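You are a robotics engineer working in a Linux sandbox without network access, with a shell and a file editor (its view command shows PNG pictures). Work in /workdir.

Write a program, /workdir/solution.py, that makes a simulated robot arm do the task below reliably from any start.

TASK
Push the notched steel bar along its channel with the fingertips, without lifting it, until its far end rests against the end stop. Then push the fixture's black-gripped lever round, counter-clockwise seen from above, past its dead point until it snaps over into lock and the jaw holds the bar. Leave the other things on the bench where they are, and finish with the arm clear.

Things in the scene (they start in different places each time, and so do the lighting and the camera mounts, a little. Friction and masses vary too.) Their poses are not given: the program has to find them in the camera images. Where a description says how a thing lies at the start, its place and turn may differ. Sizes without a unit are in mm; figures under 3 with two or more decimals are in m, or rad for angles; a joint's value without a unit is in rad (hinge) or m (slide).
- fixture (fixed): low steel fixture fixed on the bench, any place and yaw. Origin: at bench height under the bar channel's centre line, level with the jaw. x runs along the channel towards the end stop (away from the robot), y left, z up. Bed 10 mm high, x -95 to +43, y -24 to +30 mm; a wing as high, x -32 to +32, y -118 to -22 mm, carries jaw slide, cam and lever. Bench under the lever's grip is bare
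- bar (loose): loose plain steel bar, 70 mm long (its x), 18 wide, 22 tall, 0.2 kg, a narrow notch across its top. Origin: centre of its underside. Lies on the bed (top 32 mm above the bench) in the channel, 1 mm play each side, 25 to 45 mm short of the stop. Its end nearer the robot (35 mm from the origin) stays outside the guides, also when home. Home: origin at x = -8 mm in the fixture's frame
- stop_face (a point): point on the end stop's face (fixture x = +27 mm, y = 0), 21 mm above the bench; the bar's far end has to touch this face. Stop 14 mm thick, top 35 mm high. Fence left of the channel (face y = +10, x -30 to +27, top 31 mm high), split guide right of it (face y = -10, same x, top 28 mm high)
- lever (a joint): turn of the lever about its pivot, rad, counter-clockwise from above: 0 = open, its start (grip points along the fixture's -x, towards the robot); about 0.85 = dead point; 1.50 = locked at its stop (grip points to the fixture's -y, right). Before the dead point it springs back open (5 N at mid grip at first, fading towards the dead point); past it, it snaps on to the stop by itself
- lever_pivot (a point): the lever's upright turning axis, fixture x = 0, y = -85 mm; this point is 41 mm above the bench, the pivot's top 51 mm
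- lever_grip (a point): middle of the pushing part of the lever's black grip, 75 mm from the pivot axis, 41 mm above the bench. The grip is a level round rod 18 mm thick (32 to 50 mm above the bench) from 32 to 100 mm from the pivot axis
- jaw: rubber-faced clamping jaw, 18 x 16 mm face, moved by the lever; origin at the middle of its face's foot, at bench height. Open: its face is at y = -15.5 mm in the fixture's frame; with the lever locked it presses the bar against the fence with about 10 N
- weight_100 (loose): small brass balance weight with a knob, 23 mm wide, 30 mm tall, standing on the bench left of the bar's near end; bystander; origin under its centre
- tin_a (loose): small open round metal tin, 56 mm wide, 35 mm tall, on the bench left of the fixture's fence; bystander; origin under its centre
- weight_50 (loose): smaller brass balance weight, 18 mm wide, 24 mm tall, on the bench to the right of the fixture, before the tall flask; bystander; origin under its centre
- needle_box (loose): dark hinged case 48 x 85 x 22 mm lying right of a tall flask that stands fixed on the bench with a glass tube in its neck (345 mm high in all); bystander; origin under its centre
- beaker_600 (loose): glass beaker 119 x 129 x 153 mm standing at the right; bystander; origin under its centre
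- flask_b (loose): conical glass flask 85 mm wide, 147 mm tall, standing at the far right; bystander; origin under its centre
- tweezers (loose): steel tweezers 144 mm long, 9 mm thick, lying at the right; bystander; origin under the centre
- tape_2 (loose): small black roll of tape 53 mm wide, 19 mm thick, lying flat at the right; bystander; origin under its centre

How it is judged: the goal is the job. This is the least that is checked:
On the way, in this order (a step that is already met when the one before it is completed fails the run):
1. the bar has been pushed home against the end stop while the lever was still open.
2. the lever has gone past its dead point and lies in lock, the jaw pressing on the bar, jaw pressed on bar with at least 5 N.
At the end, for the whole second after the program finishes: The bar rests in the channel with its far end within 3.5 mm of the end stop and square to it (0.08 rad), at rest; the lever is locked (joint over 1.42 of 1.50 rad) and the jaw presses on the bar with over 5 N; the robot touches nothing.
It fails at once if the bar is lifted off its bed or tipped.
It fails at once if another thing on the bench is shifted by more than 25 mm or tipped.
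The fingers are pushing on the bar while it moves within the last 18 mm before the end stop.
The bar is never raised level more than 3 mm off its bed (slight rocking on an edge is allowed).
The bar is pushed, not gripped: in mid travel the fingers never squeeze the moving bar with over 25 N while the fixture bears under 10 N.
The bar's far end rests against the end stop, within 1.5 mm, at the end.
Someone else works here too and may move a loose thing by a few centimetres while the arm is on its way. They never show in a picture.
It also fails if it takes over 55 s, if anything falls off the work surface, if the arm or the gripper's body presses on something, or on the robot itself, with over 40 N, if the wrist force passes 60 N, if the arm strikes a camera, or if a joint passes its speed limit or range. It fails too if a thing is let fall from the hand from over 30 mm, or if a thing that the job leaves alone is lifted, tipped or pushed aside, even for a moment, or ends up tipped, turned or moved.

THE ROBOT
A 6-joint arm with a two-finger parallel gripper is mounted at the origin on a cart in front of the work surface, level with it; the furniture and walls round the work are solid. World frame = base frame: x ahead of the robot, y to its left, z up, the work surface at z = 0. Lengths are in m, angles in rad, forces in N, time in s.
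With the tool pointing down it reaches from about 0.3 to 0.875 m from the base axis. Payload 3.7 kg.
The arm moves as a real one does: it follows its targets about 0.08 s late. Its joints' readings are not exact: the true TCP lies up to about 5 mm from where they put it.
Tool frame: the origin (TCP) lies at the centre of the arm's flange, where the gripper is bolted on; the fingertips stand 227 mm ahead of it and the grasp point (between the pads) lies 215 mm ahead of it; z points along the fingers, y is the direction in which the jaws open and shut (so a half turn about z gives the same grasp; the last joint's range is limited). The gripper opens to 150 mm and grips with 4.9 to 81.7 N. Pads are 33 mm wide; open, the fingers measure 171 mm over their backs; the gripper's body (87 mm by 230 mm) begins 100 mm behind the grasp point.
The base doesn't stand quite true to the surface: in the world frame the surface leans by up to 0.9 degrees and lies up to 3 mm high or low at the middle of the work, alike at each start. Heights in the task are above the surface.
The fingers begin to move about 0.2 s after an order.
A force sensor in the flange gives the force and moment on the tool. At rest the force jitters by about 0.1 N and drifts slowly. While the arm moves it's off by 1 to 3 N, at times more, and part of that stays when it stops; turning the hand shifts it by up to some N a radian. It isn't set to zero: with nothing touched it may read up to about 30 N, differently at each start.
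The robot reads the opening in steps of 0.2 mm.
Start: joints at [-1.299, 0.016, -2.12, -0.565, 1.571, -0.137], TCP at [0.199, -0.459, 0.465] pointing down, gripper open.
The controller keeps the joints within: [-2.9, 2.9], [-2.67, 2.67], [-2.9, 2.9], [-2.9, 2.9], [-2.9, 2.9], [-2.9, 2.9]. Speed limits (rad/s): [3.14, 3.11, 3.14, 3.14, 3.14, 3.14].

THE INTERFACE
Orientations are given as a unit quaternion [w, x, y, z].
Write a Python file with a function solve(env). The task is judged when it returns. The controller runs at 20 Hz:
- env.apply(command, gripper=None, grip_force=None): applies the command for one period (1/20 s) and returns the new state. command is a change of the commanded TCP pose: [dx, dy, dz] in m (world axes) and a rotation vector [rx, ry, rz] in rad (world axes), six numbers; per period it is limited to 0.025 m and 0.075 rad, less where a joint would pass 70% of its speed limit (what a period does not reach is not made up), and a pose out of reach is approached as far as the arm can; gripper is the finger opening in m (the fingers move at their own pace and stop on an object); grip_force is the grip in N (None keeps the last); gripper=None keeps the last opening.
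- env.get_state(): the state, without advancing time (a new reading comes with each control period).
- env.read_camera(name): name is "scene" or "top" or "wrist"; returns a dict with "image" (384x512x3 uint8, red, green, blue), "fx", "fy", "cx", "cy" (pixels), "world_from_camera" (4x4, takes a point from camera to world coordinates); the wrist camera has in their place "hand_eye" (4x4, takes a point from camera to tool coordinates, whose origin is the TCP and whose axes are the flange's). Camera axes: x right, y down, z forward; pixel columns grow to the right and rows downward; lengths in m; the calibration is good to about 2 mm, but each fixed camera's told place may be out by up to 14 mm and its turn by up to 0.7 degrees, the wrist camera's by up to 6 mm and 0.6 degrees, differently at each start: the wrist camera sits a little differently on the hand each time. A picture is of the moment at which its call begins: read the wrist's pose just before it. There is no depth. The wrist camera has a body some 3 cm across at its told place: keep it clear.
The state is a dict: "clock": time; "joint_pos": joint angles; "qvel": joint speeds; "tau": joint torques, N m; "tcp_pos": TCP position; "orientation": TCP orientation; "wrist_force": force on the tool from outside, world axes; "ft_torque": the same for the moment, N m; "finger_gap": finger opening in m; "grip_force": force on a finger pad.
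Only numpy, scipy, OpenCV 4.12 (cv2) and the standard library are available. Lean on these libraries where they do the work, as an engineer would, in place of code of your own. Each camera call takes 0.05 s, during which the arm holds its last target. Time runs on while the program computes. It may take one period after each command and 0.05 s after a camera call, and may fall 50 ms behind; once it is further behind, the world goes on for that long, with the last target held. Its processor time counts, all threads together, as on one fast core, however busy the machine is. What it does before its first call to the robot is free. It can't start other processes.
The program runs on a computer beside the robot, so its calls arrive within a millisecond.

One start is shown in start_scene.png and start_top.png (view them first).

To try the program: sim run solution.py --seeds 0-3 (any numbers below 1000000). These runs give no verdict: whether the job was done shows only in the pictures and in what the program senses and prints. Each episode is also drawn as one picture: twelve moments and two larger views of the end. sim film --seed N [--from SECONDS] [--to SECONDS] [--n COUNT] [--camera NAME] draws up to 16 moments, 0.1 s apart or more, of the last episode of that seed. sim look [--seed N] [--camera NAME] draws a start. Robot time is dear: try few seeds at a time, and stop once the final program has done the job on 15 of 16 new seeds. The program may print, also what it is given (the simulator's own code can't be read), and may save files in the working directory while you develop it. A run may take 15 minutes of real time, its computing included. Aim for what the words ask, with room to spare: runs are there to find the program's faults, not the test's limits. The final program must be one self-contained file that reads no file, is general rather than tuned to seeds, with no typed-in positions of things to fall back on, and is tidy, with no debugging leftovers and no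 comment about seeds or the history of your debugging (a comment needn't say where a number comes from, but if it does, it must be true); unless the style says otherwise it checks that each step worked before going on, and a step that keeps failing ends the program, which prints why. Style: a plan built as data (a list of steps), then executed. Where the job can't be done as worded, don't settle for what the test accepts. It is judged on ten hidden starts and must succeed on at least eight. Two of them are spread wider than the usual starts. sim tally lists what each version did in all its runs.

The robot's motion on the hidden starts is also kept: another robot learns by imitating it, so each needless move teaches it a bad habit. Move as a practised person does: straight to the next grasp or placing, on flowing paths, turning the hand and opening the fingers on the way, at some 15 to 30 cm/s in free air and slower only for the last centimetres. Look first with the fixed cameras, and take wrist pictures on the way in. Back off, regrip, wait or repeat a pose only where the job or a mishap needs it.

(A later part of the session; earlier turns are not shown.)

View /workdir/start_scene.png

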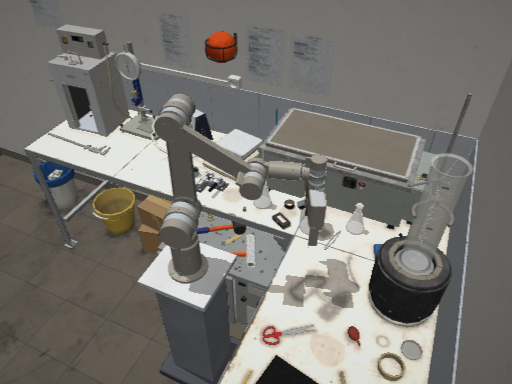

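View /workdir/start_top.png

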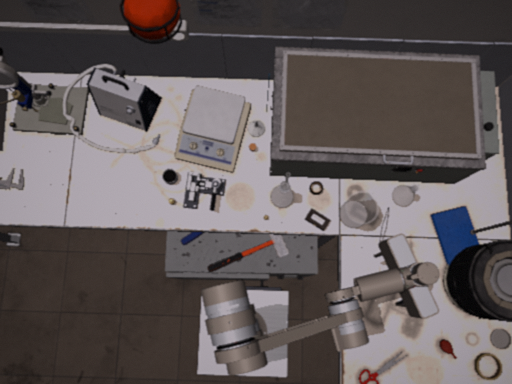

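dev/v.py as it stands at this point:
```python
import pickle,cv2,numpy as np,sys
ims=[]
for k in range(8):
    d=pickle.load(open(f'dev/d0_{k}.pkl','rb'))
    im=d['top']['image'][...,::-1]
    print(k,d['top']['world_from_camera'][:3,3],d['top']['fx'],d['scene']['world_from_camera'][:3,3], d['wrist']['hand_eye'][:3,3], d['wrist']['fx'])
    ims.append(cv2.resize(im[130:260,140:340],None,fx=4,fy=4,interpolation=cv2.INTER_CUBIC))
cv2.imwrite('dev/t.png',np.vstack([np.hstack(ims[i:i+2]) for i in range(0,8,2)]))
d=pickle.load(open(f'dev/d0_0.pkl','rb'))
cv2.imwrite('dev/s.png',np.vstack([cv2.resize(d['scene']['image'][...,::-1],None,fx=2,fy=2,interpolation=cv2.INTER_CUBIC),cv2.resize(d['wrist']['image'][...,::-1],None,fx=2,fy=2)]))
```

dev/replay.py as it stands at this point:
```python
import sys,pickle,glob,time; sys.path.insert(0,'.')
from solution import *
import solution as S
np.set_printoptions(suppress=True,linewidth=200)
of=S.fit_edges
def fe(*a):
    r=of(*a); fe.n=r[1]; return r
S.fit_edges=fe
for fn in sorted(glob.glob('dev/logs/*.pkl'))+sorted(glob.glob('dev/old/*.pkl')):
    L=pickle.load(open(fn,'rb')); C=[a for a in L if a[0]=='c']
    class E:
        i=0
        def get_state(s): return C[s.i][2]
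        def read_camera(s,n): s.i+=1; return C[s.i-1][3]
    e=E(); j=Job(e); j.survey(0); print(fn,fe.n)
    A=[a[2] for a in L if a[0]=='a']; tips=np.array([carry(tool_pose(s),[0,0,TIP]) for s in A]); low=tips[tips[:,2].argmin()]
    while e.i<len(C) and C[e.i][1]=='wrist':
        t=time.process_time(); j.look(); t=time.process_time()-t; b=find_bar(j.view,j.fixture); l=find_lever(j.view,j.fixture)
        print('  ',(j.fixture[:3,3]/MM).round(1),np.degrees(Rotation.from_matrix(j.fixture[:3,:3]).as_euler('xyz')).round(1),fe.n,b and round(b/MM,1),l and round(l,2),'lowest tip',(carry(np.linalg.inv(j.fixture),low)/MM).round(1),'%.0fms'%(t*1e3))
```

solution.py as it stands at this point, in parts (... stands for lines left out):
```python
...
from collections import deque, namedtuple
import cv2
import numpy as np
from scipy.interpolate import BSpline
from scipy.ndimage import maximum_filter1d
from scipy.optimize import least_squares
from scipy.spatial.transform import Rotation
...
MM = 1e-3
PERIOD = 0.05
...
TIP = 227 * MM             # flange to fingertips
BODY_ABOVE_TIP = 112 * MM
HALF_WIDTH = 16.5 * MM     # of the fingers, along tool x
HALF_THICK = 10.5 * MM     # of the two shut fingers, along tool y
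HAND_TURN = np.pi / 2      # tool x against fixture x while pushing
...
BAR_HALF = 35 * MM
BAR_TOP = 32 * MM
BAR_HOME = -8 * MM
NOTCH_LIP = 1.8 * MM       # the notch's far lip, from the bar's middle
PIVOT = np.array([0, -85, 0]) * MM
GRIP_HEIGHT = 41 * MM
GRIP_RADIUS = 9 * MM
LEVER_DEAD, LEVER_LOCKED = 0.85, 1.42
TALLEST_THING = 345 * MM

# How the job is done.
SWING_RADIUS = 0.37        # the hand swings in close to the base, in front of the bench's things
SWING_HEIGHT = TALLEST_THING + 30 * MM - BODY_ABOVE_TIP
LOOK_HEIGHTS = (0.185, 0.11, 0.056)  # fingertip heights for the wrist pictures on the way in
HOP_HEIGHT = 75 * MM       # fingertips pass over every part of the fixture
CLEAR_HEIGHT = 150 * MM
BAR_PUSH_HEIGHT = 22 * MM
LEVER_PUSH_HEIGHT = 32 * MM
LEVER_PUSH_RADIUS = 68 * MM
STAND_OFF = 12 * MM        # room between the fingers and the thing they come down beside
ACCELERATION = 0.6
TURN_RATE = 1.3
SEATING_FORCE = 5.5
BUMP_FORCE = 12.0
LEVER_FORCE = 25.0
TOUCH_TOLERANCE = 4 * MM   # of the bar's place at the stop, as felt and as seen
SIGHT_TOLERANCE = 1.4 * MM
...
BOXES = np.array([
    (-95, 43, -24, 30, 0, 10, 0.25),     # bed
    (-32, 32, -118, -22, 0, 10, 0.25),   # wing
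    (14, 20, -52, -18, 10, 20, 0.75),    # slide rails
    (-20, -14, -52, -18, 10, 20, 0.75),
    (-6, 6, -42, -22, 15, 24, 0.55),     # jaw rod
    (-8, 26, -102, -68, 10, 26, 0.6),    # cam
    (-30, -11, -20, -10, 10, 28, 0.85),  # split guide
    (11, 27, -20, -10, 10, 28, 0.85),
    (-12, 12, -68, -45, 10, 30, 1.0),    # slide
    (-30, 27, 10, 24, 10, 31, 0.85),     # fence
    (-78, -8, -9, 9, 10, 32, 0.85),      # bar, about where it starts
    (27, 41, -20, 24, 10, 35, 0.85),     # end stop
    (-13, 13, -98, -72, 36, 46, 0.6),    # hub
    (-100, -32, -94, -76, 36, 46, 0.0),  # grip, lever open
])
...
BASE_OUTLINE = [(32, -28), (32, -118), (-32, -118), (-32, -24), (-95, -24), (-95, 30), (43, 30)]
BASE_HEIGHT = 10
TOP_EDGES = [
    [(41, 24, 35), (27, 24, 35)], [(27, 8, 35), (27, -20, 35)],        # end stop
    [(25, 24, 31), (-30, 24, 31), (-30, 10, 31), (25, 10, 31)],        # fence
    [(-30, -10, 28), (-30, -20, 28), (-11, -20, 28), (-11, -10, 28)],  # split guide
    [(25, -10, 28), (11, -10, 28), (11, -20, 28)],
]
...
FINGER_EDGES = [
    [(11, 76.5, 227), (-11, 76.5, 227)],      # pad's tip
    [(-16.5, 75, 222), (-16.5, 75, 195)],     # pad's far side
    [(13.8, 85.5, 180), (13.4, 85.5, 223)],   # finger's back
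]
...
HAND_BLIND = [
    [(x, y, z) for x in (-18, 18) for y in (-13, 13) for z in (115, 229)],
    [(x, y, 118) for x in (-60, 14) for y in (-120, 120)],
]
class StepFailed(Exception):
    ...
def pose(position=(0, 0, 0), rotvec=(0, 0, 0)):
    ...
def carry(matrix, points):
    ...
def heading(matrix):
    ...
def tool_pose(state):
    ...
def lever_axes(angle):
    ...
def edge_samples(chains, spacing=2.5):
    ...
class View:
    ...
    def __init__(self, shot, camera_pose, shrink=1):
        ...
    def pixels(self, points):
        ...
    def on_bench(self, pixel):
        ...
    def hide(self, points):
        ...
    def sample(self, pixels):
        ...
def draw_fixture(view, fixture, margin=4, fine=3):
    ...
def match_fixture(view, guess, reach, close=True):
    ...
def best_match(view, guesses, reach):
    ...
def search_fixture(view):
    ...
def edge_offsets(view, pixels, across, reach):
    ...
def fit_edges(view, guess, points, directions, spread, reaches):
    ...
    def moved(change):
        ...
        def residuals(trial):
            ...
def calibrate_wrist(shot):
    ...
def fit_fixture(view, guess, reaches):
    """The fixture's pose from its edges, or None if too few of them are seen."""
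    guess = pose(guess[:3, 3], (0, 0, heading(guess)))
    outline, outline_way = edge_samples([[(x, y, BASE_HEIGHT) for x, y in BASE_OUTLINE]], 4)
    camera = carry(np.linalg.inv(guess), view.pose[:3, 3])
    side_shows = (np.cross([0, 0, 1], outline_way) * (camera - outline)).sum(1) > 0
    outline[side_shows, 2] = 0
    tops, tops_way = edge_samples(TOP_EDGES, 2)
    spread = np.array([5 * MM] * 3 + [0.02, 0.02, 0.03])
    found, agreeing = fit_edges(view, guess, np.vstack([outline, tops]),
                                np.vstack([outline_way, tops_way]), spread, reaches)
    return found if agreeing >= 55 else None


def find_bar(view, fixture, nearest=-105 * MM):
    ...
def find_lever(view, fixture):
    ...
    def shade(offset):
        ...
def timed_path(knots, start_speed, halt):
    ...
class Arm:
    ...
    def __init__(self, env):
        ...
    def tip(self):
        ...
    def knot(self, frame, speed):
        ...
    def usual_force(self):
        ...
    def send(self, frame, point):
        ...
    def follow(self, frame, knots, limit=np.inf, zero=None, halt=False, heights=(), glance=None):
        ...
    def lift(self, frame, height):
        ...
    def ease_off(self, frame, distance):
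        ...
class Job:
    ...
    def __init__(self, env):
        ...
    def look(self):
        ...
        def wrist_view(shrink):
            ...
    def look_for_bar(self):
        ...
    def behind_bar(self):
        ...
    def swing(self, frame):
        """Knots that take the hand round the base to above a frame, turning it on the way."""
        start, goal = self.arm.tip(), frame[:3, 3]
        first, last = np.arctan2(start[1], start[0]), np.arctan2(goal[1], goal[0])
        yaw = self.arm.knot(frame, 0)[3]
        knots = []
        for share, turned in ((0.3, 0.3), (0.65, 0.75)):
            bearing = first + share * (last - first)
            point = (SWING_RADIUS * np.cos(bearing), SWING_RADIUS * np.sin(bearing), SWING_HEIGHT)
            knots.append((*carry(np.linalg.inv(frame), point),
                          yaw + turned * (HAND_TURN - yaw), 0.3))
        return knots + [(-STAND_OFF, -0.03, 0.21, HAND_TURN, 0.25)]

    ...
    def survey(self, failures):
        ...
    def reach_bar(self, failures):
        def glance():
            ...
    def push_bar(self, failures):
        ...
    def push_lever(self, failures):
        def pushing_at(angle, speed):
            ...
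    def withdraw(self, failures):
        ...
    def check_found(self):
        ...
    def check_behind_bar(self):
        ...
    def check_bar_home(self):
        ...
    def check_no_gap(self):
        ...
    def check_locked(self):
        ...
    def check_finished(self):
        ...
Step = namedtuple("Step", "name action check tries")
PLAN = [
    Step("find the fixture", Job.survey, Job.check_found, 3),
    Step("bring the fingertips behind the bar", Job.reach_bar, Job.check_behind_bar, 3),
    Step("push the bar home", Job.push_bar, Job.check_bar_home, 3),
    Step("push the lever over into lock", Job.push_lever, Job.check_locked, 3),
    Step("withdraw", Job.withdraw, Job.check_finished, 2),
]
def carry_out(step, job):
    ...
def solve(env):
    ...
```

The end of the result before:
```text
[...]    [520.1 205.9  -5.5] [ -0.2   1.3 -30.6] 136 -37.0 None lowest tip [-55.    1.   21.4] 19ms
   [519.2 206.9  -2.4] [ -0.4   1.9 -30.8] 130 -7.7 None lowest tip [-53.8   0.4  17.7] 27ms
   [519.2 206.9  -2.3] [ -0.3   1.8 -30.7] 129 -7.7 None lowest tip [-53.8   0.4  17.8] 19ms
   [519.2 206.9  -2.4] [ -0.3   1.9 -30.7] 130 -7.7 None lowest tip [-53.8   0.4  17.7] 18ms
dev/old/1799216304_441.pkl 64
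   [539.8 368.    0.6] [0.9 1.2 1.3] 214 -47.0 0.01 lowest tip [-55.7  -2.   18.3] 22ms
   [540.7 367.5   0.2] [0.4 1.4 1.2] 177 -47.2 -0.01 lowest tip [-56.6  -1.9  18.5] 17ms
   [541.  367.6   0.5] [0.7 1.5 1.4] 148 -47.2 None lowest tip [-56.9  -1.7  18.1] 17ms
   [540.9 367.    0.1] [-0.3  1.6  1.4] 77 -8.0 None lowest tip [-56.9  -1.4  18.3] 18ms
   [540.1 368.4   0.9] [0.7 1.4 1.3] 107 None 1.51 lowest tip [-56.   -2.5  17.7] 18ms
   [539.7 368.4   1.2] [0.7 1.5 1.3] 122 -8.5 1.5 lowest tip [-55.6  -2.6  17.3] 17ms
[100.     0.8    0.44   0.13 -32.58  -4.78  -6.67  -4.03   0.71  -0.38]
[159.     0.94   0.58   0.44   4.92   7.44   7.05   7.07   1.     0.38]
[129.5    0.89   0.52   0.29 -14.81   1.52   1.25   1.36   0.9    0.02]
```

```bash
cd /workdir; sed -i 's/agreeing >= 55/agreeing >= 75/' solution.py; cat > dev/dry.py <<'E'
import sys,pickle,glob; sys.path.insert(0,'.')
from solution import *
import itertools
s0=pickle.load(open('dev/d0_0.pkl','rb'))['state']
class E:
    def __init__(s): s.T=tool_pose(s0); s.log=[]
    def get_state(s): return dict(tcp_pos=s.T[:3,3].copy(),orientation=Rotation.from_matrix(s.T[:3,:3]).as_quat(scalar_first=True),wrist_force=np.zeros(3))
    def apply(s,c,gripper=None):
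        s.T[:3,3]+=c[:3]; s.T[:3,:3]=pose(rotvec=c[3:])[:3,:3]@s.T[:3,:3]; s.log.append(s.T.copy()); return s.get_state()
flask=np.array([[.505,-.13,z] for z in np.arange(0,.346,.005)]); rad=np.interp(flask[:,2],[0,.03,.11,.2,.21,.345],[.045,.045,.02,.02,.005,.005])
oven=np.array([[.59+a,-.08-b,z] for z in np.arange(0,.26,.01) for a,b in [(0,t) for t in np.arange(0,.3,.01)]+[(t,0) for t in np.arange(0,.2,.01)]])
for x,y,yaw in [(.54,.15,-8),(.53,.10,0),(.56,.12,12),(.56,.10,-40),(.45,.10,-40),(.44,.12,10),(.43,.52,-45),(.6,.5,15),(.5,.3,40)]:
    e=E(); j=Job(e); j.fixture=pose((x,y,0),(0,0,np.radians(yaw))); j.bar_seen=j.measured=True
    j.look=lambda:j.fixture; j.look_for_bar=lambda:None
    j.reach_bar(0); n1=len(e.log); j.push_bar(0); j.push_lever(0); j.withdraw(0)
    def clr(P,r):
        return np.array([min((np.linalg.norm(q-np.clip(q,lo,hi),axis=1)-r).min() for lo,hi in (((-.044,-.115,0),(.044,.115,.115)),((-.02,-.02,.1),(.02,.02,.227)),((.05,-.018,0),(.086,.018,.04)))) for q in (carry(np.linalg.inv(M),P) for M in e.log)])
    c=clr(flask,rad); o=clr(oven,0); P=np.array([M[:3,3] for M in e.log]); yw=np.unwrap([heading(M) for M in e.log])
    print((x,y,yaw),'flask swing %.3f work %.3f oven %.3f'%(c[:n1].min(),c[n1:].min(),o.min()),'rmin %.3f'%np.hypot(*P[:,:2].T).min(),'turn/s %.2f'%(abs(np.diff(yw)).max()*20),'q6 %.2f'%abs(np.arctan2(P[:,1],P[:,0])-.14-yw).max(),'t %.1f'%(len(P)/20))
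E
python3 dev/dry.py
```

```text
(0.54, 0.15, -8) flask swing 0.036 work 0.092 oven 0.053 rmin 0.357 turn/s 1.30 q6 1.50 t 8.2
(0.53, 0.1, 0) flask swing 0.030 work 0.040 oven 0.010 rmin 0.359 turn/s 1.30 q6 1.76 t 8.1
(0.56, 0.12, 12) flask swing 0.019 work 0.043 oven 0.032 rmin 0.359 turn/s 1.31 q6 1.94 t 8.2
(0.56, 0.1, -40) flask swing 0.035 work 0.036 oven 0.071 rmin 0.358 turn/s 1.30 q6 0.94 t 8.1
(0.45, 0.1, -40) flask swing 0.060 work 0.103 oven 0.156 rmin 0.333 turn/s 1.23 q6 0.91 t 8.0
(0.44, 0.12, 10) flask swing 0.042 work 0.067 oven 0.070 rmin 0.352 turn/s 1.31 q6 1.92 t 8.1
(0.43, 0.52, -45) flask swing 0.102 work 0.475 oven 0.220 rmin 0.344 turn/s 0.89 q6 0.17 t 9.4
(0.6, 0.5, 15) flask swing 0.057 work 0.396 oven 0.169 rmin 0.350 turn/s 1.30 q6 1.42 t 9.2
(0.5, 0.3, 40) flask swing 0.046 work 0.176 oven 0.155 rmin 0.354 turn/s 1.31 q6 2.10 t 8.6
```

```bash
cd /workdir; sed -i 's/^SWING_RADIUS = 0.37 /SWING_RADIUS = 0.36 /; s/TALLEST_THING + 30 \* MM/TALLEST_THING + 50 * MM/; s/((0.3, 0.3), (0.65, 0.75))/((0.35, 0.33), (0.72, 0.76))/' solution.py; python3 dev/dry.py; cat solution.py
```

```text
(0.54, 0.15, -8) flask swing 0.061 work 0.092 oven 0.053 rmin 0.346 turn/s 1.30 q6 1.50 t 8.2
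(0.53, 0.1, 0) flask swing 0.048 work 0.040 oven 0.010 rmin 0.348 turn/s 1.30 q6 1.76 t 8.1
(0.56, 0.12, 12) flask swing 0.040 work 0.043 oven 0.032 rmin 0.348 turn/s 1.31 q6 1.94 t 8.2
(0.56, 0.1, -40) flask swing 0.058 work 0.036 oven 0.071 rmin 0.347 turn/s 1.21 q6 0.94 t 8.1
(0.45, 0.1, -40) flask swing 0.080 work 0.103 oven 0.156 rmin 0.333 turn/s 1.18 q6 0.91 t 8.0
(0.44, 0.12, 10) flask swing 0.063 work 0.067 oven 0.070 rmin 0.347 turn/s 1.30 q6 1.92 t 8.1
(0.43, 0.52, -45) flask swing 0.110 work 0.475 oven 0.234 rmin 0.331 turn/s 0.84 q6 0.17 t 9.4
(0.6, 0.5, 15) flask swing 0.085 work 0.396 oven 0.199 rmin 0.338 turn/s 1.30 q6 1.42 t 9.2
(0.5, 0.3, 40) flask swing 0.070 work 0.176 oven 0.179 rmin 0.343 turn/s 1.30 q6 2.10 t 8.6
"""Push a steel bar home in its fixture, then push the clamp lever over into lock.

The top camera finds the fixture roughly. Wrist pictures taken on the way in refine it and
show where the bar lies. Both pushes are made with the shut fingers and one turn of the hand:
the jaws' axis along the channel, so that the gripper's long body keeps over the fixture and
away from the tall things beside it. The job itself is the list PLAN at the end of the file.
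"""
from collections import deque, namedtuple

import cv2
import numpy as np
from scipy.interpolate import BSpline
from scipy.ndimage import maximum_filter1d
from scipy.optimize import least_squares
from scipy.spatial.transform import Rotation

cv2.setNumThreads(1)
cv2.ipp.setUseIPP(False)  # OpenCV's own template matching is the faster one on small windows

MM = 1e-3
PERIOD = 0.05

# The hand, in the tool frame.
TIP = 227 * MM             # flange to fingertips
BODY_ABOVE_TIP = 112 * MM
HALF_WIDTH = 16.5 * MM     # of the fingers, along tool x
HALF_THICK = 10.5 * MM     # of the two shut fingers, along tool y
HAND_TURN = np.pi / 2      # tool x against fixture x while pushing

# The fixture, in its own frame.
BAR_HALF = 35 * MM
BAR_TOP = 32 * MM
BAR_HOME = -8 * MM
NOTCH_LIP = 1.8 * MM       # the notch's far lip, from the bar's middle
PIVOT = np.array([0, -85, 0]) * MM
GRIP_HEIGHT = 41 * MM
GRIP_RADIUS = 9 * MM
LEVER_DEAD, LEVER_LOCKED = 0.85, 1.42
TALLEST_THING = 345 * MM

# How the job is done.
SWING_RADIUS = 0.36        # the hand swings in close to the base, in front of the bench's things
SWING_HEIGHT = TALLEST_THING + 50 * MM - BODY_ABOVE_TIP
LOOK_HEIGHTS = (0.185, 0.11, 0.056)  # fingertip heights for the wrist pictures on the way in
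HOP_HEIGHT = 75 * MM       # fingertips pass over every part of the fixture
CLEAR_HEIGHT = 150 * MM
BAR_PUSH_HEIGHT = 22 * MM
LEVER_PUSH_HEIGHT = 32 * MM
LEVER_PUSH_RADIUS = 68 * MM
STAND_OFF = 12 * MM        # room between the fingers and the thing they come down beside
ACCELERATION = 0.6
TURN_RATE = 1.3
SEATING_FORCE = 5.5
BUMP_FORCE = 12.0
LEVER_FORCE = 25.0
TOUCH_TOLERANCE = 4 * MM   # of the bar's place at the stop, as felt and as seen
SIGHT_TOLERANCE = 1.4 * MM

# Boxes that draw the fixture's likeness, lowest first: x0, x1, y0, y1, z0, z1 (mm), top's shade.
BOXES = np.array([
    (-95, 43, -24, 30, 0, 10, 0.25),     # bed
    (-32, 32, -118, -22, 0, 10, 0.25),   # wing
    (14, 20, -52, -18, 10, 20, 0.75),    # slide rails
    (-20, -14, -52, -18, 10, 20, 0.75),
    (-6, 6, -42, -22, 15, 24, 0.55),     # jaw rod
    (-8, 26, -102, -68, 10, 26, 0.6),    # cam
    (-30, -11, -20, -10, 10, 28, 0.85),  # split guide
    (11, 27, -20, -10, 10, 28, 0.85),
    (-12, 12, -68, -45, 10, 30, 1.0),    # slide
    (-30, 27, 10, 24, 10, 31, 0.85),     # fence
    (-78, -8, -9, 9, 10, 32, 0.85),      # bar, about where it starts
    (27, 41, -20, 24, 10, 35, 0.85),     # end stop
    (-13, 13, -98, -72, 36, 46, 0.6),    # hub
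    (-100, -32, -94, -76, 36, 46, 0.0),  # grip, lever open
])

# Edges for the fine fit, as chains of corners (mm), the brighter side on the left from above.
BASE_OUTLINE = [(32, -28), (32, -118), (-32, -118), (-32, -24), (-95, -24), (-95, 30), (43, 30)]
BASE_HEIGHT = 10
TOP_EDGES = [
    [(41, 24, 35), (27, 24, 35)], [(27, 8, 35), (27, -20, 35)],        # end stop
    [(25, 24, 31), (-30, 24, 31), (-30, 10, 31), (25, 10, 31)],        # fence
    [(-30, -10, 28), (-30, -20, 28), (-11, -20, 28), (-11, -10, 28)],  # split guide
    [(25, -10, 28), (11, -10, 28), (11, -20, 28)],
]
# Outline of one open finger as the wrist camera sees it, in the tool frame (mm).
FINGER_EDGES = [
    [(11, 76.5, 227), (-11, 76.5, 227)],      # pad's tip
    [(-16.5, 75, 222), (-16.5, 75, 195)],     # pad's far side
    [(13.8, 85.5, 180), (13.4, 85.5, 223)],   # finger's back
]
# What hides the scene from the wrist camera, in the tool frame (mm): shut fingers, body.
HAND_BLIND = [
    [(x, y, z) for x in (-18, 18) for y in (-13, 13) for z in (115, 229)],
    [(x, y, 118) for x in (-60, 14) for y in (-120, 120)],
]


class StepFailed(Exception):
    """A step did not do what it should; the text says why."""


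# ---------------------------------------------------------------------------- geometry

def pose(position=(0, 0, 0), rotvec=(0, 0, 0)):
    matrix = np.eye(4)
    matrix[:3, :3] = Rotation.from_rotvec(rotvec).as_matrix()
    matrix[:3, 3] = position
    return matrix


def carry(matrix, points):
    return np.asarray(points) @ matrix[:3, :3].T + matrix[:3, 3]


def heading(matrix):
    return np.arctan2(matrix[1, 0], matrix[0, 0])


def tool_pose(state):
    turn = Rotation.from_quat(state["orientation"], scalar_first=True)
    return pose(state["tcp_pos"], turn.as_rotvec())


def lever_axes(angle):
    """Unit vectors along the grip and across it, the way it is pushed."""
    cos, sin = np.cos(angle), np.sin(angle)
    return np.stack([-cos, -sin, 0 * cos], -1), np.stack([sin, -cos, 0 * cos], -1)


def edge_samples(chains, spacing=2.5):
    """Points along chains of corners (mm), with the edge's direction at each, in metres."""
    points, directions = [], []
    for chain in chains:
        chain = np.array(chain, float)
        for a, b in zip(chain, chain[1:]):
            length = np.linalg.norm(b - a)
            along = np.linspace(1.5, length - 1.5, int(length / spacing))
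            points.append(a + np.outer(along, b - a) / length)
            directions.append(np.tile((b - a) / length, (len(along), 1)))
    return np.vstack(points) * MM, np.vstack(directions)


# ---------------------------------------------------------------------------- vision

class View:
    """A grey picture, its camera, and which of its pixels show the scene."""

    def __init__(self, shot, camera_pose, shrink=1):
        self.grey = cv2.cvtColor(shot["image"], cv2.COLOR_RGB2GRAY).astype(np.float32)
        self.grey = cv2.resize(self.grey, None, fx=1 / shrink, fy=1 / shrink,
                               interpolation=cv2.INTER_AREA)
        self.log = np.log(cv2.GaussianBlur(self.grey, (0, 0), 0.7) + 40)
        self.open = np.ones(self.grey.shape, np.float32)
        self.focal = np.array([shot["fx"], shot["fy"]]) / shrink
        self.centre = (np.array([shot["cx"], shot["cy"]]) + 0.5) / shrink - 0.5
        self.pose = camera_pose
        self.inverse = np.linalg.inv(camera_pose)

    def pixels(self, points):
        seen = carry(self.inverse, points)
        return seen[..., :2] / seen[..., 2:] * self.focal + self.centre

    def on_bench(self, pixel):
        ray = self.pose[:3, :3] @ np.append((pixel - self.centre) / self.focal, 1)
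        return self.pose[:3, 3] - ray * self.pose[2, 3] / ray[2]

    def hide(self, points):
        hull = cv2.convexHull(np.round(self.pixels(points)).astype(np.int32))
        cv2.fillConvexPoly(self.open, hull, 0)

    def sample(self, pixels):
        """Log brightness at a 2-D array of pixels; NaN where the scene does not show."""
        grid = pixels.astype(np.float32)
        values = cv2.remap(self.log, grid, None, cv2.INTER_LINEAR)
        shown = cv2.remap(self.open, grid, None, cv2.INTER_LINEAR) > 0.99
        return np.where(shown, values, np.nan)


def draw_fixture(view, fixture, margin=4, fine=3):
    """The fixture's likeness as the view would show it, and the likeness's corner pixel."""
    corners = np.stack([BOXES[:, [0, 1, 1, 0] * 2], BOXES[:, [2, 2, 3, 3] * 2],
                        BOXES[:, [5] * 4 + [4] * 4]], -1) * MM
    pixels = view.pixels(carry(fixture, corners))
    origin = np.floor(pixels.min((0, 1))).astype(int) - margin
    size = np.ceil(pixels.max((0, 1))).astype(int) + margin - origin
    canvas = np.ones(size[::-1] * fine, np.float32)
    outlines = np.round((pixels - origin + 0.5) * fine - 0.5).astype(np.int32)
    for outline, shade in zip(outlines, BOXES[:, 6]):
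        cv2.fillConvexPoly(canvas, cv2.convexHull(outline), 0.12)
        cv2.fillConvexPoly(canvas, outline[:4], shade)
    likeness = cv2.resize(canvas, size, interpolation=cv2.INTER_AREA)
    return cv2.GaussianBlur(likeness, (0, 0), 0.6), origin


def match_fixture(view, guess, reach, close=True):
    """Slide the likeness up to `reach` pixels about a guess; return the best score and pose.

    A close match counts only the fixture and a rim of bench round it.
    """
    likeness, origin = draw_fixture(view, guess)
    size = np.array(likeness.shape[::-1])
    middle = tuple(origin + (size - 1) / 2)
    window = cv2.getRectSubPix(view.grey, size + 2 * reach, middle)
    mask = None
    if close:
        mask = cv2.dilate(np.uint8(likeness < 0.7), np.ones((7, 7), np.uint8))
        mask[cv2.getRectSubPix(view.open, size, middle) < 1] = 0
    scores = cv2.matchTemplate(window, likeness, cv2.TM_CCOEFF_NORMED, mask=mask)
    _, score, _, shift = cv2.minMaxLoc(np.nan_to_num(scores, posinf=0))
    found = guess.copy()
    found[:3, 3] = view.on_bench(view.pixels(guess[:3, 3]) + shift - reach)
    return score, found


def best_match(view, guesses, reach):
    """The best close match about any of the guesses, each also turned a little both ways."""
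    return max((match_fixture(view, guess @ pose(rotvec=(0, 0, turn)), reach)
                for guess in guesses for turn in (-0.045, 0, 0.045)), key=lambda m: m[0])


def search_fixture(view):
    """Search all of the arm's reach ahead, at every turn that points away from the robot."""
    rough = [match_fixture(view, pose((0.55, y, 0), (0, 0, yaw)), 55, close=False)
             for y in (-0.4, 0, 0.4) for yaw in np.radians(np.arange(-90, 91, 7.5))]
    rough.sort(key=lambda m: -m[0])
    return best_match(view, [found for _, found in rough[:20]], 4)


def edge_offsets(view, pixels, across, reach):
    """How far across each model point the picture's edge lies, in pixels; NaN if none does.

    Edges are picked by contrast, which shadows spare, and placed by plain brightness.
    The search centres on the one shift of the whole model that meets the most contrast.
    """
    offsets = np.arange(-reach - 1, reach + 1.1, 0.25)
    profiles = view.sample(pixels[:, None] + offsets[:, None] * across[:, None])
    offsets = offsets[4:-4]
    contrast = np.nan_to_num(profiles[:, 8:] - profiles[:, :-8])
    rises = np.nan_to_num(np.exp(profiles[:, 8:]) - np.exp(profiles[:, :-8]))

    shifts = np.mgrid[-reach:reach + 1, -reach:reach + 1].reshape(2, -1)
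    expected = np.clip(across @ shifts, -reach, reach)
    met = np.take_along_axis(maximum_filter1d(np.clip(contrast, 0, 0.6), 11),
                             np.round((expected + reach) * 4).astype(int), 1)
    votes = met.sum(0) - 0.1 * np.linalg.norm(shifts, axis=0)
    contrast *= np.abs(offsets - expected[:, [votes.argmax()]]) <= 4

    rises *= np.abs(offsets - offsets[contrast.argmax(1), None]) <= 1
    usable = np.isfinite(profiles).all(1) & (contrast.max(1) > 0.15)
    return np.where(usable, offsets[rises.argmax(1)], np.nan)


def fit_edges(view, guess, points, directions, spread, reaches):
    """Move a pose until its model edges lie on the picture's.

    `spread` is how far the guess may be out (3 lengths, 3 angles), `reaches` how many pixels
    each round searches. Returns the pose and the number of points that lie on an edge.
    """
    def moved(change):
        return guess @ pose(change[:3] * spread[:3], change[3:] * spread[3:])

    change, agreeing = np.zeros(6), 0
    for reach in reaches:
        pixels = view.pixels(carry(moved(change), points))
        along = view.pixels(carry(moved(change), points + directions * MM)) - pixels
        across = along[:, ::-1] * [1, -1] / np.linalg.norm(along, axis=1, keepdims=True)
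        offsets = edge_offsets(view, pixels, across, reach)
        slack = max(reach / 4, 0.7)

        def residuals(trial):
            shifts = view.pixels(carry(moved(trial), points)) - pixels
            misses = ((shifts * across).sum(1) - offsets)[np.isfinite(offsets)]
            softened = np.sign(misses) * slack * np.sqrt(np.log1p((misses / slack) ** 2))
            return np.append(softened, trial)

        result = least_squares(residuals, change, ftol=1e-3, max_nfev=12)
        change, agreeing = result.x, np.sum(np.abs(result.fun[:-6]) < 0.75)
    return moved(change), agreeing


def calibrate_wrist(shot):
    """The wrist camera's pose on the tool, corrected by where it sees the open fingers."""
    mirrored = [[(x, -y, z) for x, y, z in chain] for chain in FINGER_EDGES]
    points, directions = edge_samples([chain[::-1] for chain in FINGER_EDGES] + mirrored)
    spread = np.array([4 * MM] * 3 + [0.005] * 3)
    hand, agreeing = fit_edges(View(shot, shot["hand_eye"]), np.eye(4), points, directions,
                               spread, (14, 5, 3))
    if agreeing < 0.45 * len(points):
        raise StepFailed("the wrist camera does not show the open fingers where they should be")
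    return np.linalg.inv(hand) @ shot["hand_eye"]


def fit_fixture(view, guess, reaches):
    """The fixture's pose from its edges, or None if too few of them are seen."""
    guess = pose(guess[:3, 3], (0, 0, heading(guess)))
    outline, outline_way = edge_samples([[(x, y, BASE_HEIGHT) for x, y in BASE_OUTLINE]], 4)
    camera = carry(np.linalg.inv(guess), view.pose[:3, 3])
    side_shows = (np.cross([0, 0, 1], outline_way) * (camera - outline)).sum(1) > 0
    outline[side_shows, 2] = 0
    tops, tops_way = edge_samples(TOP_EDGES, 2)
    spread = np.array([5 * MM] * 3 + [0.02, 0.02, 0.03])
    found, agreeing = fit_edges(view, guess, np.vstack([outline, tops]),
                                np.vstack([outline_way, tops_way]), spread, reaches)
    return found if agreeing >= 75 else None


def find_bar(view, fixture, nearest=-105 * MM):
    """The bar's place along the channel, from `nearest` on, or None if it is not seen.

    Its marks are the two ends and the notch's far lip; two of the three must show.
    """
    step = 0.25 * MM
    xs = np.arange(-150 * MM, 40 * MM, step)
    x, y = np.meshgrid(xs, np.linspace(-6, 6, 13) * MM)
    strip = view.sample(view.pixels(carry(fixture, np.dstack([x, y, 0 * x + BAR_TOP]))))
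    rises = np.nan_to_num(np.roll(strip, -3, axis=1) - np.roll(strip, 3, axis=1)).mean(0)
< truncated lines 327-343 >
...tack([shade(side * (GRIP_RADIUS + 2 * MM))
                          - shade(side * (GRIP_RADIUS - 2 * MM)) for side in (-1, 1)])
    scores = np.nansum(contrast, 1) / np.maximum(np.isfinite(contrast).sum(1), 30)
    return angles[scores.argmax()] if scores.max() > 0.3 else None


# ---------------------------------------------------------------------------- motion

def timed_path(knots, start_speed, halt):
    """Set points (x, y, z, yaw), one per period, along a smooth curve guided by the knots.

    A knot is (x, y, z, yaw, speed). The curve starts and ends on the outer knots and rounds
    the corners at the others. With `halt` it ends at rest.
    """
    knots = np.array(knots, float)
    degree = min(2, len(knots) - 1)
    breaks = np.pad(np.linspace(0, 1, len(knots) - degree + 1), degree, "edge")
    curve = BSpline(breaks, knots, degree)(np.linspace(0, 1, 400))
    steps = np.diff(curve[:, :4], axis=0)
    lengths = np.linalg.norm(steps * [1, 1, 1, 0.1], axis=1)
    turning_limit = TURN_RATE * lengths / np.maximum(np.abs(steps[:, 3]), 1e-12)
    squared = np.append(start_speed, np.minimum(curve[1:, 4], turning_limit)) ** 2
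    if halt:
        squared[-1] = 0
    ramp = 2 * ACCELERATION * np.append(0, np.cumsum(lengths))
    squared = np.minimum.accumulate(squared - ramp) + ramp
    squared = np.minimum.accumulate((squared + ramp)[::-1])[::-1] - ramp
    speeds = np.sqrt(np.maximum(squared, 1e-6))
    times = np.append(0, np.cumsum(2 * lengths / (speeds[1:] + speeds[:-1])))
    ticks = np.linspace(0, times[-1], max(round(times[-1] / PERIOD), 1) + 1)[1:]
    return np.column_stack([np.interp(ticks, times, column) for column in curve[:, :4].T])


class Arm:
    """Moves the fingertips, pointing down with the fingers shut, and feels for contact."""

    def __init__(self, env):
        self.env = env
        self.state = env.get_state()
        self.target = tool_pose(self.state)
        self.speed = 0.0
        self.forces = deque([self.state["wrist_force"]], maxlen=8)

    def tip(self):
        """Where the fingertips are."""
        return carry(tool_pose(self.state), [0, 0, TIP])

    def knot(self, frame, speed):
        """The fingertips' target as a knot in a frame."""
        local = np.linalg.inv(frame) @ self.target
        return (*carry(local, [0, 0, TIP]), heading(local), speed)

    def usual_force(self):
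        """What the force sensor has been reading lately."""
        return np.median(self.forces, axis=0)

    def send(self, frame, point):
        """Command one period's move to a set point given in a frame."""
        target = pose(carry(frame, point[:3]) + [0, 0, TIP], (0, 0, heading(frame) + point[3]))
        target = target @ pose(rotvec=(np.pi, 0, 0))
        shift = target[:3, 3] - self.target[:3, 3]
        turn = Rotation.from_matrix(target[:3, :3] @ self.target[:3, :3].T).as_rotvec()
        share = 1 / max(1, np.linalg.norm(shift) / 0.024, np.linalg.norm(turn) / 0.072)
        self.state = self.env.apply(np.append(shift, turn) * share, gripper=0.0)
        self.target[:3, :3] = pose(rotvec=turn * share)[:3, :3] @ self.target[:3, :3]
        self.target[:3, 3] += shift * share
        self.speed = np.linalg.norm(shift) * share / PERIOD
        self.forces.append(self.state["wrist_force"])

    def follow(self, frame, knots, limit=np.inf, zero=None, halt=False, heights=(), glance=None):
        """Run along knots given in a frame; stop and return True if the force passes `limit`.

        The force counts from `zero`, or else from its recent readings. As the path passes each
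        of `heights` for the last time, `glance` takes a picture and returns the frame as now
        known, which the path then eases over to.
        """
        path = timed_path([self.knot(frame, knots[0][4]), *knots], self.speed, halt)
        passes = [np.flatnonzero(np.diff(path[:, 2] > height)) for height in heights]
        pictures = {ticks[-1] + 1 for ticks in passes if len(ticks)}
        eased = used = frame
        for tick, point in enumerate(path):
            if tick in pictures:
                frame = glance()
                continue
            if tick + 1 in pictures:  # a picture takes a period: make up half before, half after
                point = (point + path[tick + 1]) / 2
            eased = eased + 0.45 * (frame - eased)
            used = used + 0.45 * (eased - used)
            before = self.usual_force() if zero is None else zero
            self.send(used, point)
            if np.linalg.norm(self.state["wrist_force"] - before) > limit:
                self.speed = 0.0
                return True
        if halt:
            self.speed = 0.0
        return False

    def lift(self, frame, height):
        """Raise the fingertips straight up, if they are below a height in a frame."""
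        x, y, z, yaw, _ = self.knot(frame, 0)
        if z < height - MM:
            self.follow(frame, [(x, y, height, yaw, 0.2)], halt=True)

    def ease_off(self, frame, distance):
        """Take the pressure off a push along a frame's x axis, in one period."""
        self.send(frame, np.array(self.knot(frame, 0)[:4]) - [distance, 0, 0, 0])
        self.speed = 0.0


# ---------------------------------------------------------------------------- the job

class Job:
    """What is known of the scene, and the actions and checks that the plan is made of."""

    def __init__(self, env):
        self.env = env
        self.arm = Arm(env)
        self.hand_eye = None
        self.fixture = None
        self.measured = False          # whether the wrist camera has fixed the fixture's pose
        self.view = None               # the latest wrist picture
        self.view_fits = False         # whether the fixture's pose was fitted to that picture
        self.bar = BAR_HOME - 35 * MM  # along the channel; mid starting range until it is seen
        self.bar_seen = False
        self.stopped_at = None         # where the bar was, by touch, when it would go no further
        self.free_force = None         # the force reading with the hand turned, touching nothing

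    def look(self):
        """Take a wrist picture and refine the fixture's pose from it."""
        tool = tool_pose(self.env.get_state())
        shot = self.env.read_camera("wrist")

        def wrist_view(shrink):
            view = View(shot, tool @ self.hand_eye, shrink)
            for part in HAND_BLIND:
                view.hide(carry(tool, np.array(part) * MM))
            return view

        self.view = wrist_view(1)
        if self.measured:
            found = fit_fixture(self.view, self.fixture, (7, 3, 2))
        else:
            score, guess = best_match(wrist_view(3), [self.fixture], 16)
            found = fit_fixture(self.view, guess, (7, 3, 2)) if score > 0.5 else None
        self.view_fits = found is not None
        if self.view_fits:
            self.fixture, self.measured = found, True
        return self.fixture

    def look_for_bar(self):
        """Take a wrist picture and update the bar's place from it."""
        self.look()
        bar = find_bar(self.view, self.fixture) if self.measured else None
        if bar is not None:
            self.bar, self.bar_seen = bar, True

    def behind_bar(self):
        """The frame in which the fingertips touch the bar's near end at x = 0."""
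        return self.fixture @ pose((self.bar - BAR_HALF - HALF_THICK, 0, 0))

    def swing(self, frame):
        """Knots that take the hand round the base to above a frame, turning it on the way."""
        start, goal = self.arm.tip(), frame[:3, 3]
        first, last = np.arctan2(start[1], start[0]), np.arctan2(goal[1], goal[0])
        yaw = self.arm.knot(frame, 0)[3]
        knots = []
        for share, turned in ((0.35, 0.33), (0.72, 0.76)):
            bearing = first + share * (last - first)
            point = (SWING_RADIUS * np.cos(bearing), SWING_RADIUS * np.sin(bearing), SWING_HEIGHT)
            knots.append((*carry(np.linalg.inv(frame), point),
                          yaw + turned * (HAND_TURN - yaw), 0.3))
        return knots + [(-STAND_OFF, -0.03, 0.21, HAND_TURN, 0.25)]

    # Actions. Each is told how often it has failed, and starts from where the hand is.

    def survey(self, failures):
        shot = self.env.read_camera("top")
        score, found = search_fixture(View(shot, shot["world_from_camera"]))
        self.fixture = found if score > 0.6 else None
        self.hand_eye = calibrate_wrist(self.env.read_camera("wrist"))

    def reach_bar(self, failures):
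        def glance():
            before = self.behind_bar()[:3, 3]
            self.look_for_bar()
            room = self.arm.knot(self.fixture, 0)[2] - BAR_TOP
            if room < 60 * MM and not self.bar_seen:
                raise StepFailed("the wrist camera does not find the bar in the fixture")
            if np.linalg.norm(self.behind_bar()[:3, 3] - before) > 0.4 * room:
                raise StepFailed("the bar is no longer where it was")
            return self.behind_bar()

        if failures:
            self.arm.speed = 0.0
            self.arm.lift(self.fixture, HOP_HEIGHT if self.bar_seen else LOOK_HEIGHTS[0])
            self.look_for_bar()
            knots = [(-STAND_OFF, 0, self.arm.knot(self.fixture, 0)[2], HAND_TURN, 0.12)]
        else:
            knots = self.swing(self.behind_bar()) + [(-STAND_OFF, 0, 0.10, HAND_TURN, 0.18)]
        knots += [(-STAND_OFF, 0, 0.04, HAND_TURN, 0.09),
                  (-STAND_OFF, 0, BAR_PUSH_HEIGHT, HAND_TURN, 0.05),
                  (-STAND_OFF / 3, 0, BAR_PUSH_HEIGHT, HAND_TURN, 0.04)]
        if self.arm.follow(self.behind_bar(), knots, BUMP_FORCE,
                           heights=LOOK_HEIGHTS, glance=glance):
            raise StepFailed("the fingers met something on the way down")
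        self.free_force = self.arm.usual_force()

    def push_bar(self, failures):
        home = BAR_HOME - BAR_HALF - HALF_THICK
        start = self.arm.knot(self.fixture, 0)[0]
        profile = [(x, 0.05) for x in np.arange(start + 5 * MM, home - 8 * MM, 5 * MM)]
        profile += [(home - 4 * MM, 0.02), (home - 2 * MM, 0.008), (home + 5 * MM, 0.008)]
        knots = [(x, 0, BAR_PUSH_HEIGHT, HAND_TURN, min(speed, 0.01) if failures else speed)
                 for x, speed in profile if x > start]
        self.stopped_at = None
        if knots and self.arm.follow(self.fixture, knots, SEATING_FORCE * (1 + failures),
                                     self.free_force):
            tip = carry(np.linalg.inv(self.fixture), self.arm.tip())
            self.stopped_at = tip[0] + HALF_THICK + BAR_HALF
        self.arm.ease_off(self.fixture, 1.5 * MM)

    def push_lever(self, failures):
        def pushing_at(angle, speed):
            along, across = lever_axes(angle)
            corner = PIVOT + LEVER_PUSH_RADIUS * along - GRIP_RADIUS * across
            return (corner[0] - HALF_THICK, corner[1] + HALF_WIDTH, LEVER_PUSH_HEIGHT,
                    HAND_TURN, speed)

        x, y = pushing_at(0, 0)[:2]
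        if failures:
            self.arm.speed = 0.0
            self.arm.lift(self.fixture, HOP_HEIGHT)
            knots = [(x, y + STAND_OFF, HOP_HEIGHT, HAND_TURN, 0.12),
                     (x, y + STAND_OFF, HOP_HEIGHT - 0.02, HAND_TURN, 0.08),
                     (x, y + STAND_OFF, LEVER_PUSH_HEIGHT, HAND_TURN, 0.05)]
        else:
            back = self.arm.knot(self.fixture, 0)[0] - STAND_OFF
            knots = [(back, 0, BAR_PUSH_HEIGHT, HAND_TURN, 0.12),
                     (x, y + 2.5 * STAND_OFF, LEVER_PUSH_HEIGHT, HAND_TURN, 0.15),
                     (x, y + STAND_OFF / 2, LEVER_PUSH_HEIGHT, HAND_TURN, 0.05)]
        last = min(LEVER_DEAD + 0.28 + 0.15 * failures, LEVER_LOCKED)
        knots += [pushing_at(0, 0.05)] + [pushing_at(a, 0.09) for a in np.linspace(0.15, last, 7)]
        x, y = knots[-1][:2]
        knots.append((x, y, HOP_HEIGHT, HAND_TURN, 0.18))
        if self.arm.follow(self.fixture, knots, LEVER_FORCE, self.free_force,
                           heights=[HOP_HEIGHT - 0.015], glance=self.look):
            raise StepFailed("the lever does not give way")

    def withdraw(self, failures):
        self.arm.lift(self.fixture, CLEAR_HEIGHT)

    # Checks. Each raises StepFailed if its step has not worked.

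    def check_found(self):
        if self.fixture is None:
            raise StepFailed("the top camera shows nothing like the fixture")

    def check_behind_bar(self):
        x, y, z = carry(np.linalg.inv(self.behind_bar()), self.arm.tip())
        if x > 0 or abs(y) > 4 * MM or abs(z - BAR_PUSH_HEIGHT) > 6 * MM:
            raise StepFailed("the fingertips are not behind the bar")

    def check_bar_home(self):
        if self.stopped_at is None:
            raise StepFailed("the bar did not come up against anything")
        if abs(self.stopped_at - BAR_HOME) > TOUCH_TOLERANCE:
            raise StepFailed(f"the push ended {(BAR_HOME - self.stopped_at) / MM:.1f} mm short")
        self.look()
        self.check_no_gap()

    def check_no_gap(self):
        """In deep shadow the bar may not show; the touch at the stop then stands alone."""
        if not self.view_fits:
            return
        bar = find_bar(self.view, self.fixture, BAR_HOME - 2 * TOUCH_TOLERANCE)
        if bar is not None and BAR_HOME - bar > SIGHT_TOLERANCE:
            raise StepFailed(f"the bar lies {(BAR_HOME - bar) / MM:.1f} mm short of the stop")

    def check_locked(self):
        angle = find_lever(self.view, self.fixture)
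        if angle is None:
            raise StepFailed("the lever's grip is not seen")
        if angle < LEVER_LOCKED:
            raise StepFailed(f"the lever stands at {angle:.2f} rad, not in lock")

    def check_finished(self):
        self.look()
        self.check_locked()
        self.check_no_gap()


Step = namedtuple("Step", "name action check tries")

PLAN = [
    Step("find the fixture", Job.survey, Job.check_found, 3),
    Step("bring the fingertips behind the bar", Job.reach_bar, Job.check_behind_bar, 3),
    Step("push the bar home", Job.push_bar, Job.check_bar_home, 3),
    Step("push the lever over into lock", Job.push_lever, Job.check_locked, 3),
    Step("withdraw", Job.withdraw, Job.check_finished, 2),
]


def carry_out(step, job):
    """Try a step until its check passes; return whether it did."""
    for failures in range(step.tries):
        try:
            step.action(job, failures)
            step.check(job)
            return True
        except StepFailed as reason:
            print(f"{step.name}: {reason}")
    return False


def solve(env):
    job = Job(env)
    for step in PLAN:
        if not carry_out(step, job):
            print(f"Stopped: could not {step.name} in {step.tries} tries.")
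            if job.fixture is not None:
                job.arm.lift(job.fixture, CLEAR_HEIGHT)
            return
    print("Done: the bar is against the stop and the lever is locked.")
```

```bash
cd /workdir; python3 - <<'E'
s=open('solution.py').read()
def rep(a,b):
    global s
    assert s.count(a)==1,(s.count(a),a)
    s=s.replace(a,b)
rep("def fit_fixture(view, guess, reaches):","def fit_fixture(view, guess):")
rep("spread, reaches)\n    return found","spread, (7, 3, 2))\n    return found")
rep('''        if self.measured:
            found = fit_fixture(self.view, self.fixture, (7, 3, 2))
        else:
            score, guess = best_match(wrist_view(3), [self.fixture], 16)
            found = fit_fixture(self.view, guess, (7, 3, 2)) if score > 0.5 else None
''','''        if self.measured:
            found = fit_fixture(self.view, self.fixture)
        else:
            score, guess = best_match(wrist_view(3), [self.fixture], 16)
            found = fit_fixture(self.view, guess) if score > 0.45 else None
''')
rep("Search all of the arm's reach ahead, at every turn that points away from the robot.","Search the bench ahead of the robot, at every turn that points away from it.")
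rep("Edges are picked by contrast, which shadows spare, and placed by plain brightness.","Edges are picked by contrast, which lasts in shadow, and placed by plain brightness.")
rep("SEATING_FORCE = 5.5\nBUMP_FORCE = 12.0\nLEVER_FORCE = 25.0\n","SEATING_FORCE = 5.5        # the bar has met the stop\nBUMP_FORCE = 12.0          # a move through free air has met something\nLEVER_FORCE = 25.0         # the lever is jammed\n")
rep("ACCELERATION = 0.6\nTURN_RATE = 1.3\n","ACCELERATION = 0.6         # m/s^2\nTURN_RATE = 1.3            # rad/s\n")
open('solution.py','w').write(s)
E
cat >> dev/replay.py <<'E'
E
sed -i 's/^S.fit_edges=fe/S.fit_edges=fe\nob=S.best_match\ndef bm(*a):\n    r=ob(*a); print("   score %.2f"%r[0]); return r\nS.best_match=bm/' dev/replay.py; python3 dev/replay.py | grep score | paste - - ; sim run solution.py --seeds 200-203
```

```text
   score 0.90	   score 0.76
   score 0.90	   score 0.76
   score 0.88	   score 0.83
   score 0.92	   score 0.85
   score 0.86	   score 0.78
   score 0.89	   score 0.77
   score 0.87	   score 0.85
   score 0.90	   score 0.75
   score 0.89	   score 0.80
seed 200: ran (9.87 s, 0.07 s of it while the program computed)
  peaks (forces smoothed over 0.04 s; joint_speed as a share of its limit): {'wrist_N': 8.05, 'joint_speed': 0.26}
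  printed:
    Done: the bar is against the stop and the lever is locked.
seed 201: ran (9.62 s, 0.07 s of it while the program computed)
  peaks (forces smoothed over 0.04 s; joint_speed as a share of its limit): {'wrist_N': 8.8, 'joint_speed': 0.3}
  printed:
    Done: the bar is against the stop and the lever is locked.
seed 202: ran (9.91 s, 0.06 s of it while the program computed)
  peaks (forces smoothed over 0.04 s; joint_speed as a share of its limit): {'wrist_N': 10.09, 'joint_speed': 0.26}
  printed:
    Done: the bar is against the stop and the lever is locked.
seed 203: ran (10.11 s, 0.06 s of it while the program computed)
  peaks (forces smoothed over 0.04 s; joint_speed as a share of its limit): {'wrist_N': 8.59, 'joint_speed': 0.27}
  printed:
    Done: the bar is against the stop and the lever is locked.
seed 200 drawn, picture: /workdir/pics/film_22_200.png
seed 201 drawn, picture: /workdir/pics/film_22_201.png
seed 202 drawn, picture: /workdir/pics/film_22_202.png
seed 203 drawn, picture: /workdir/pics/film_22_203.png
4 run
```

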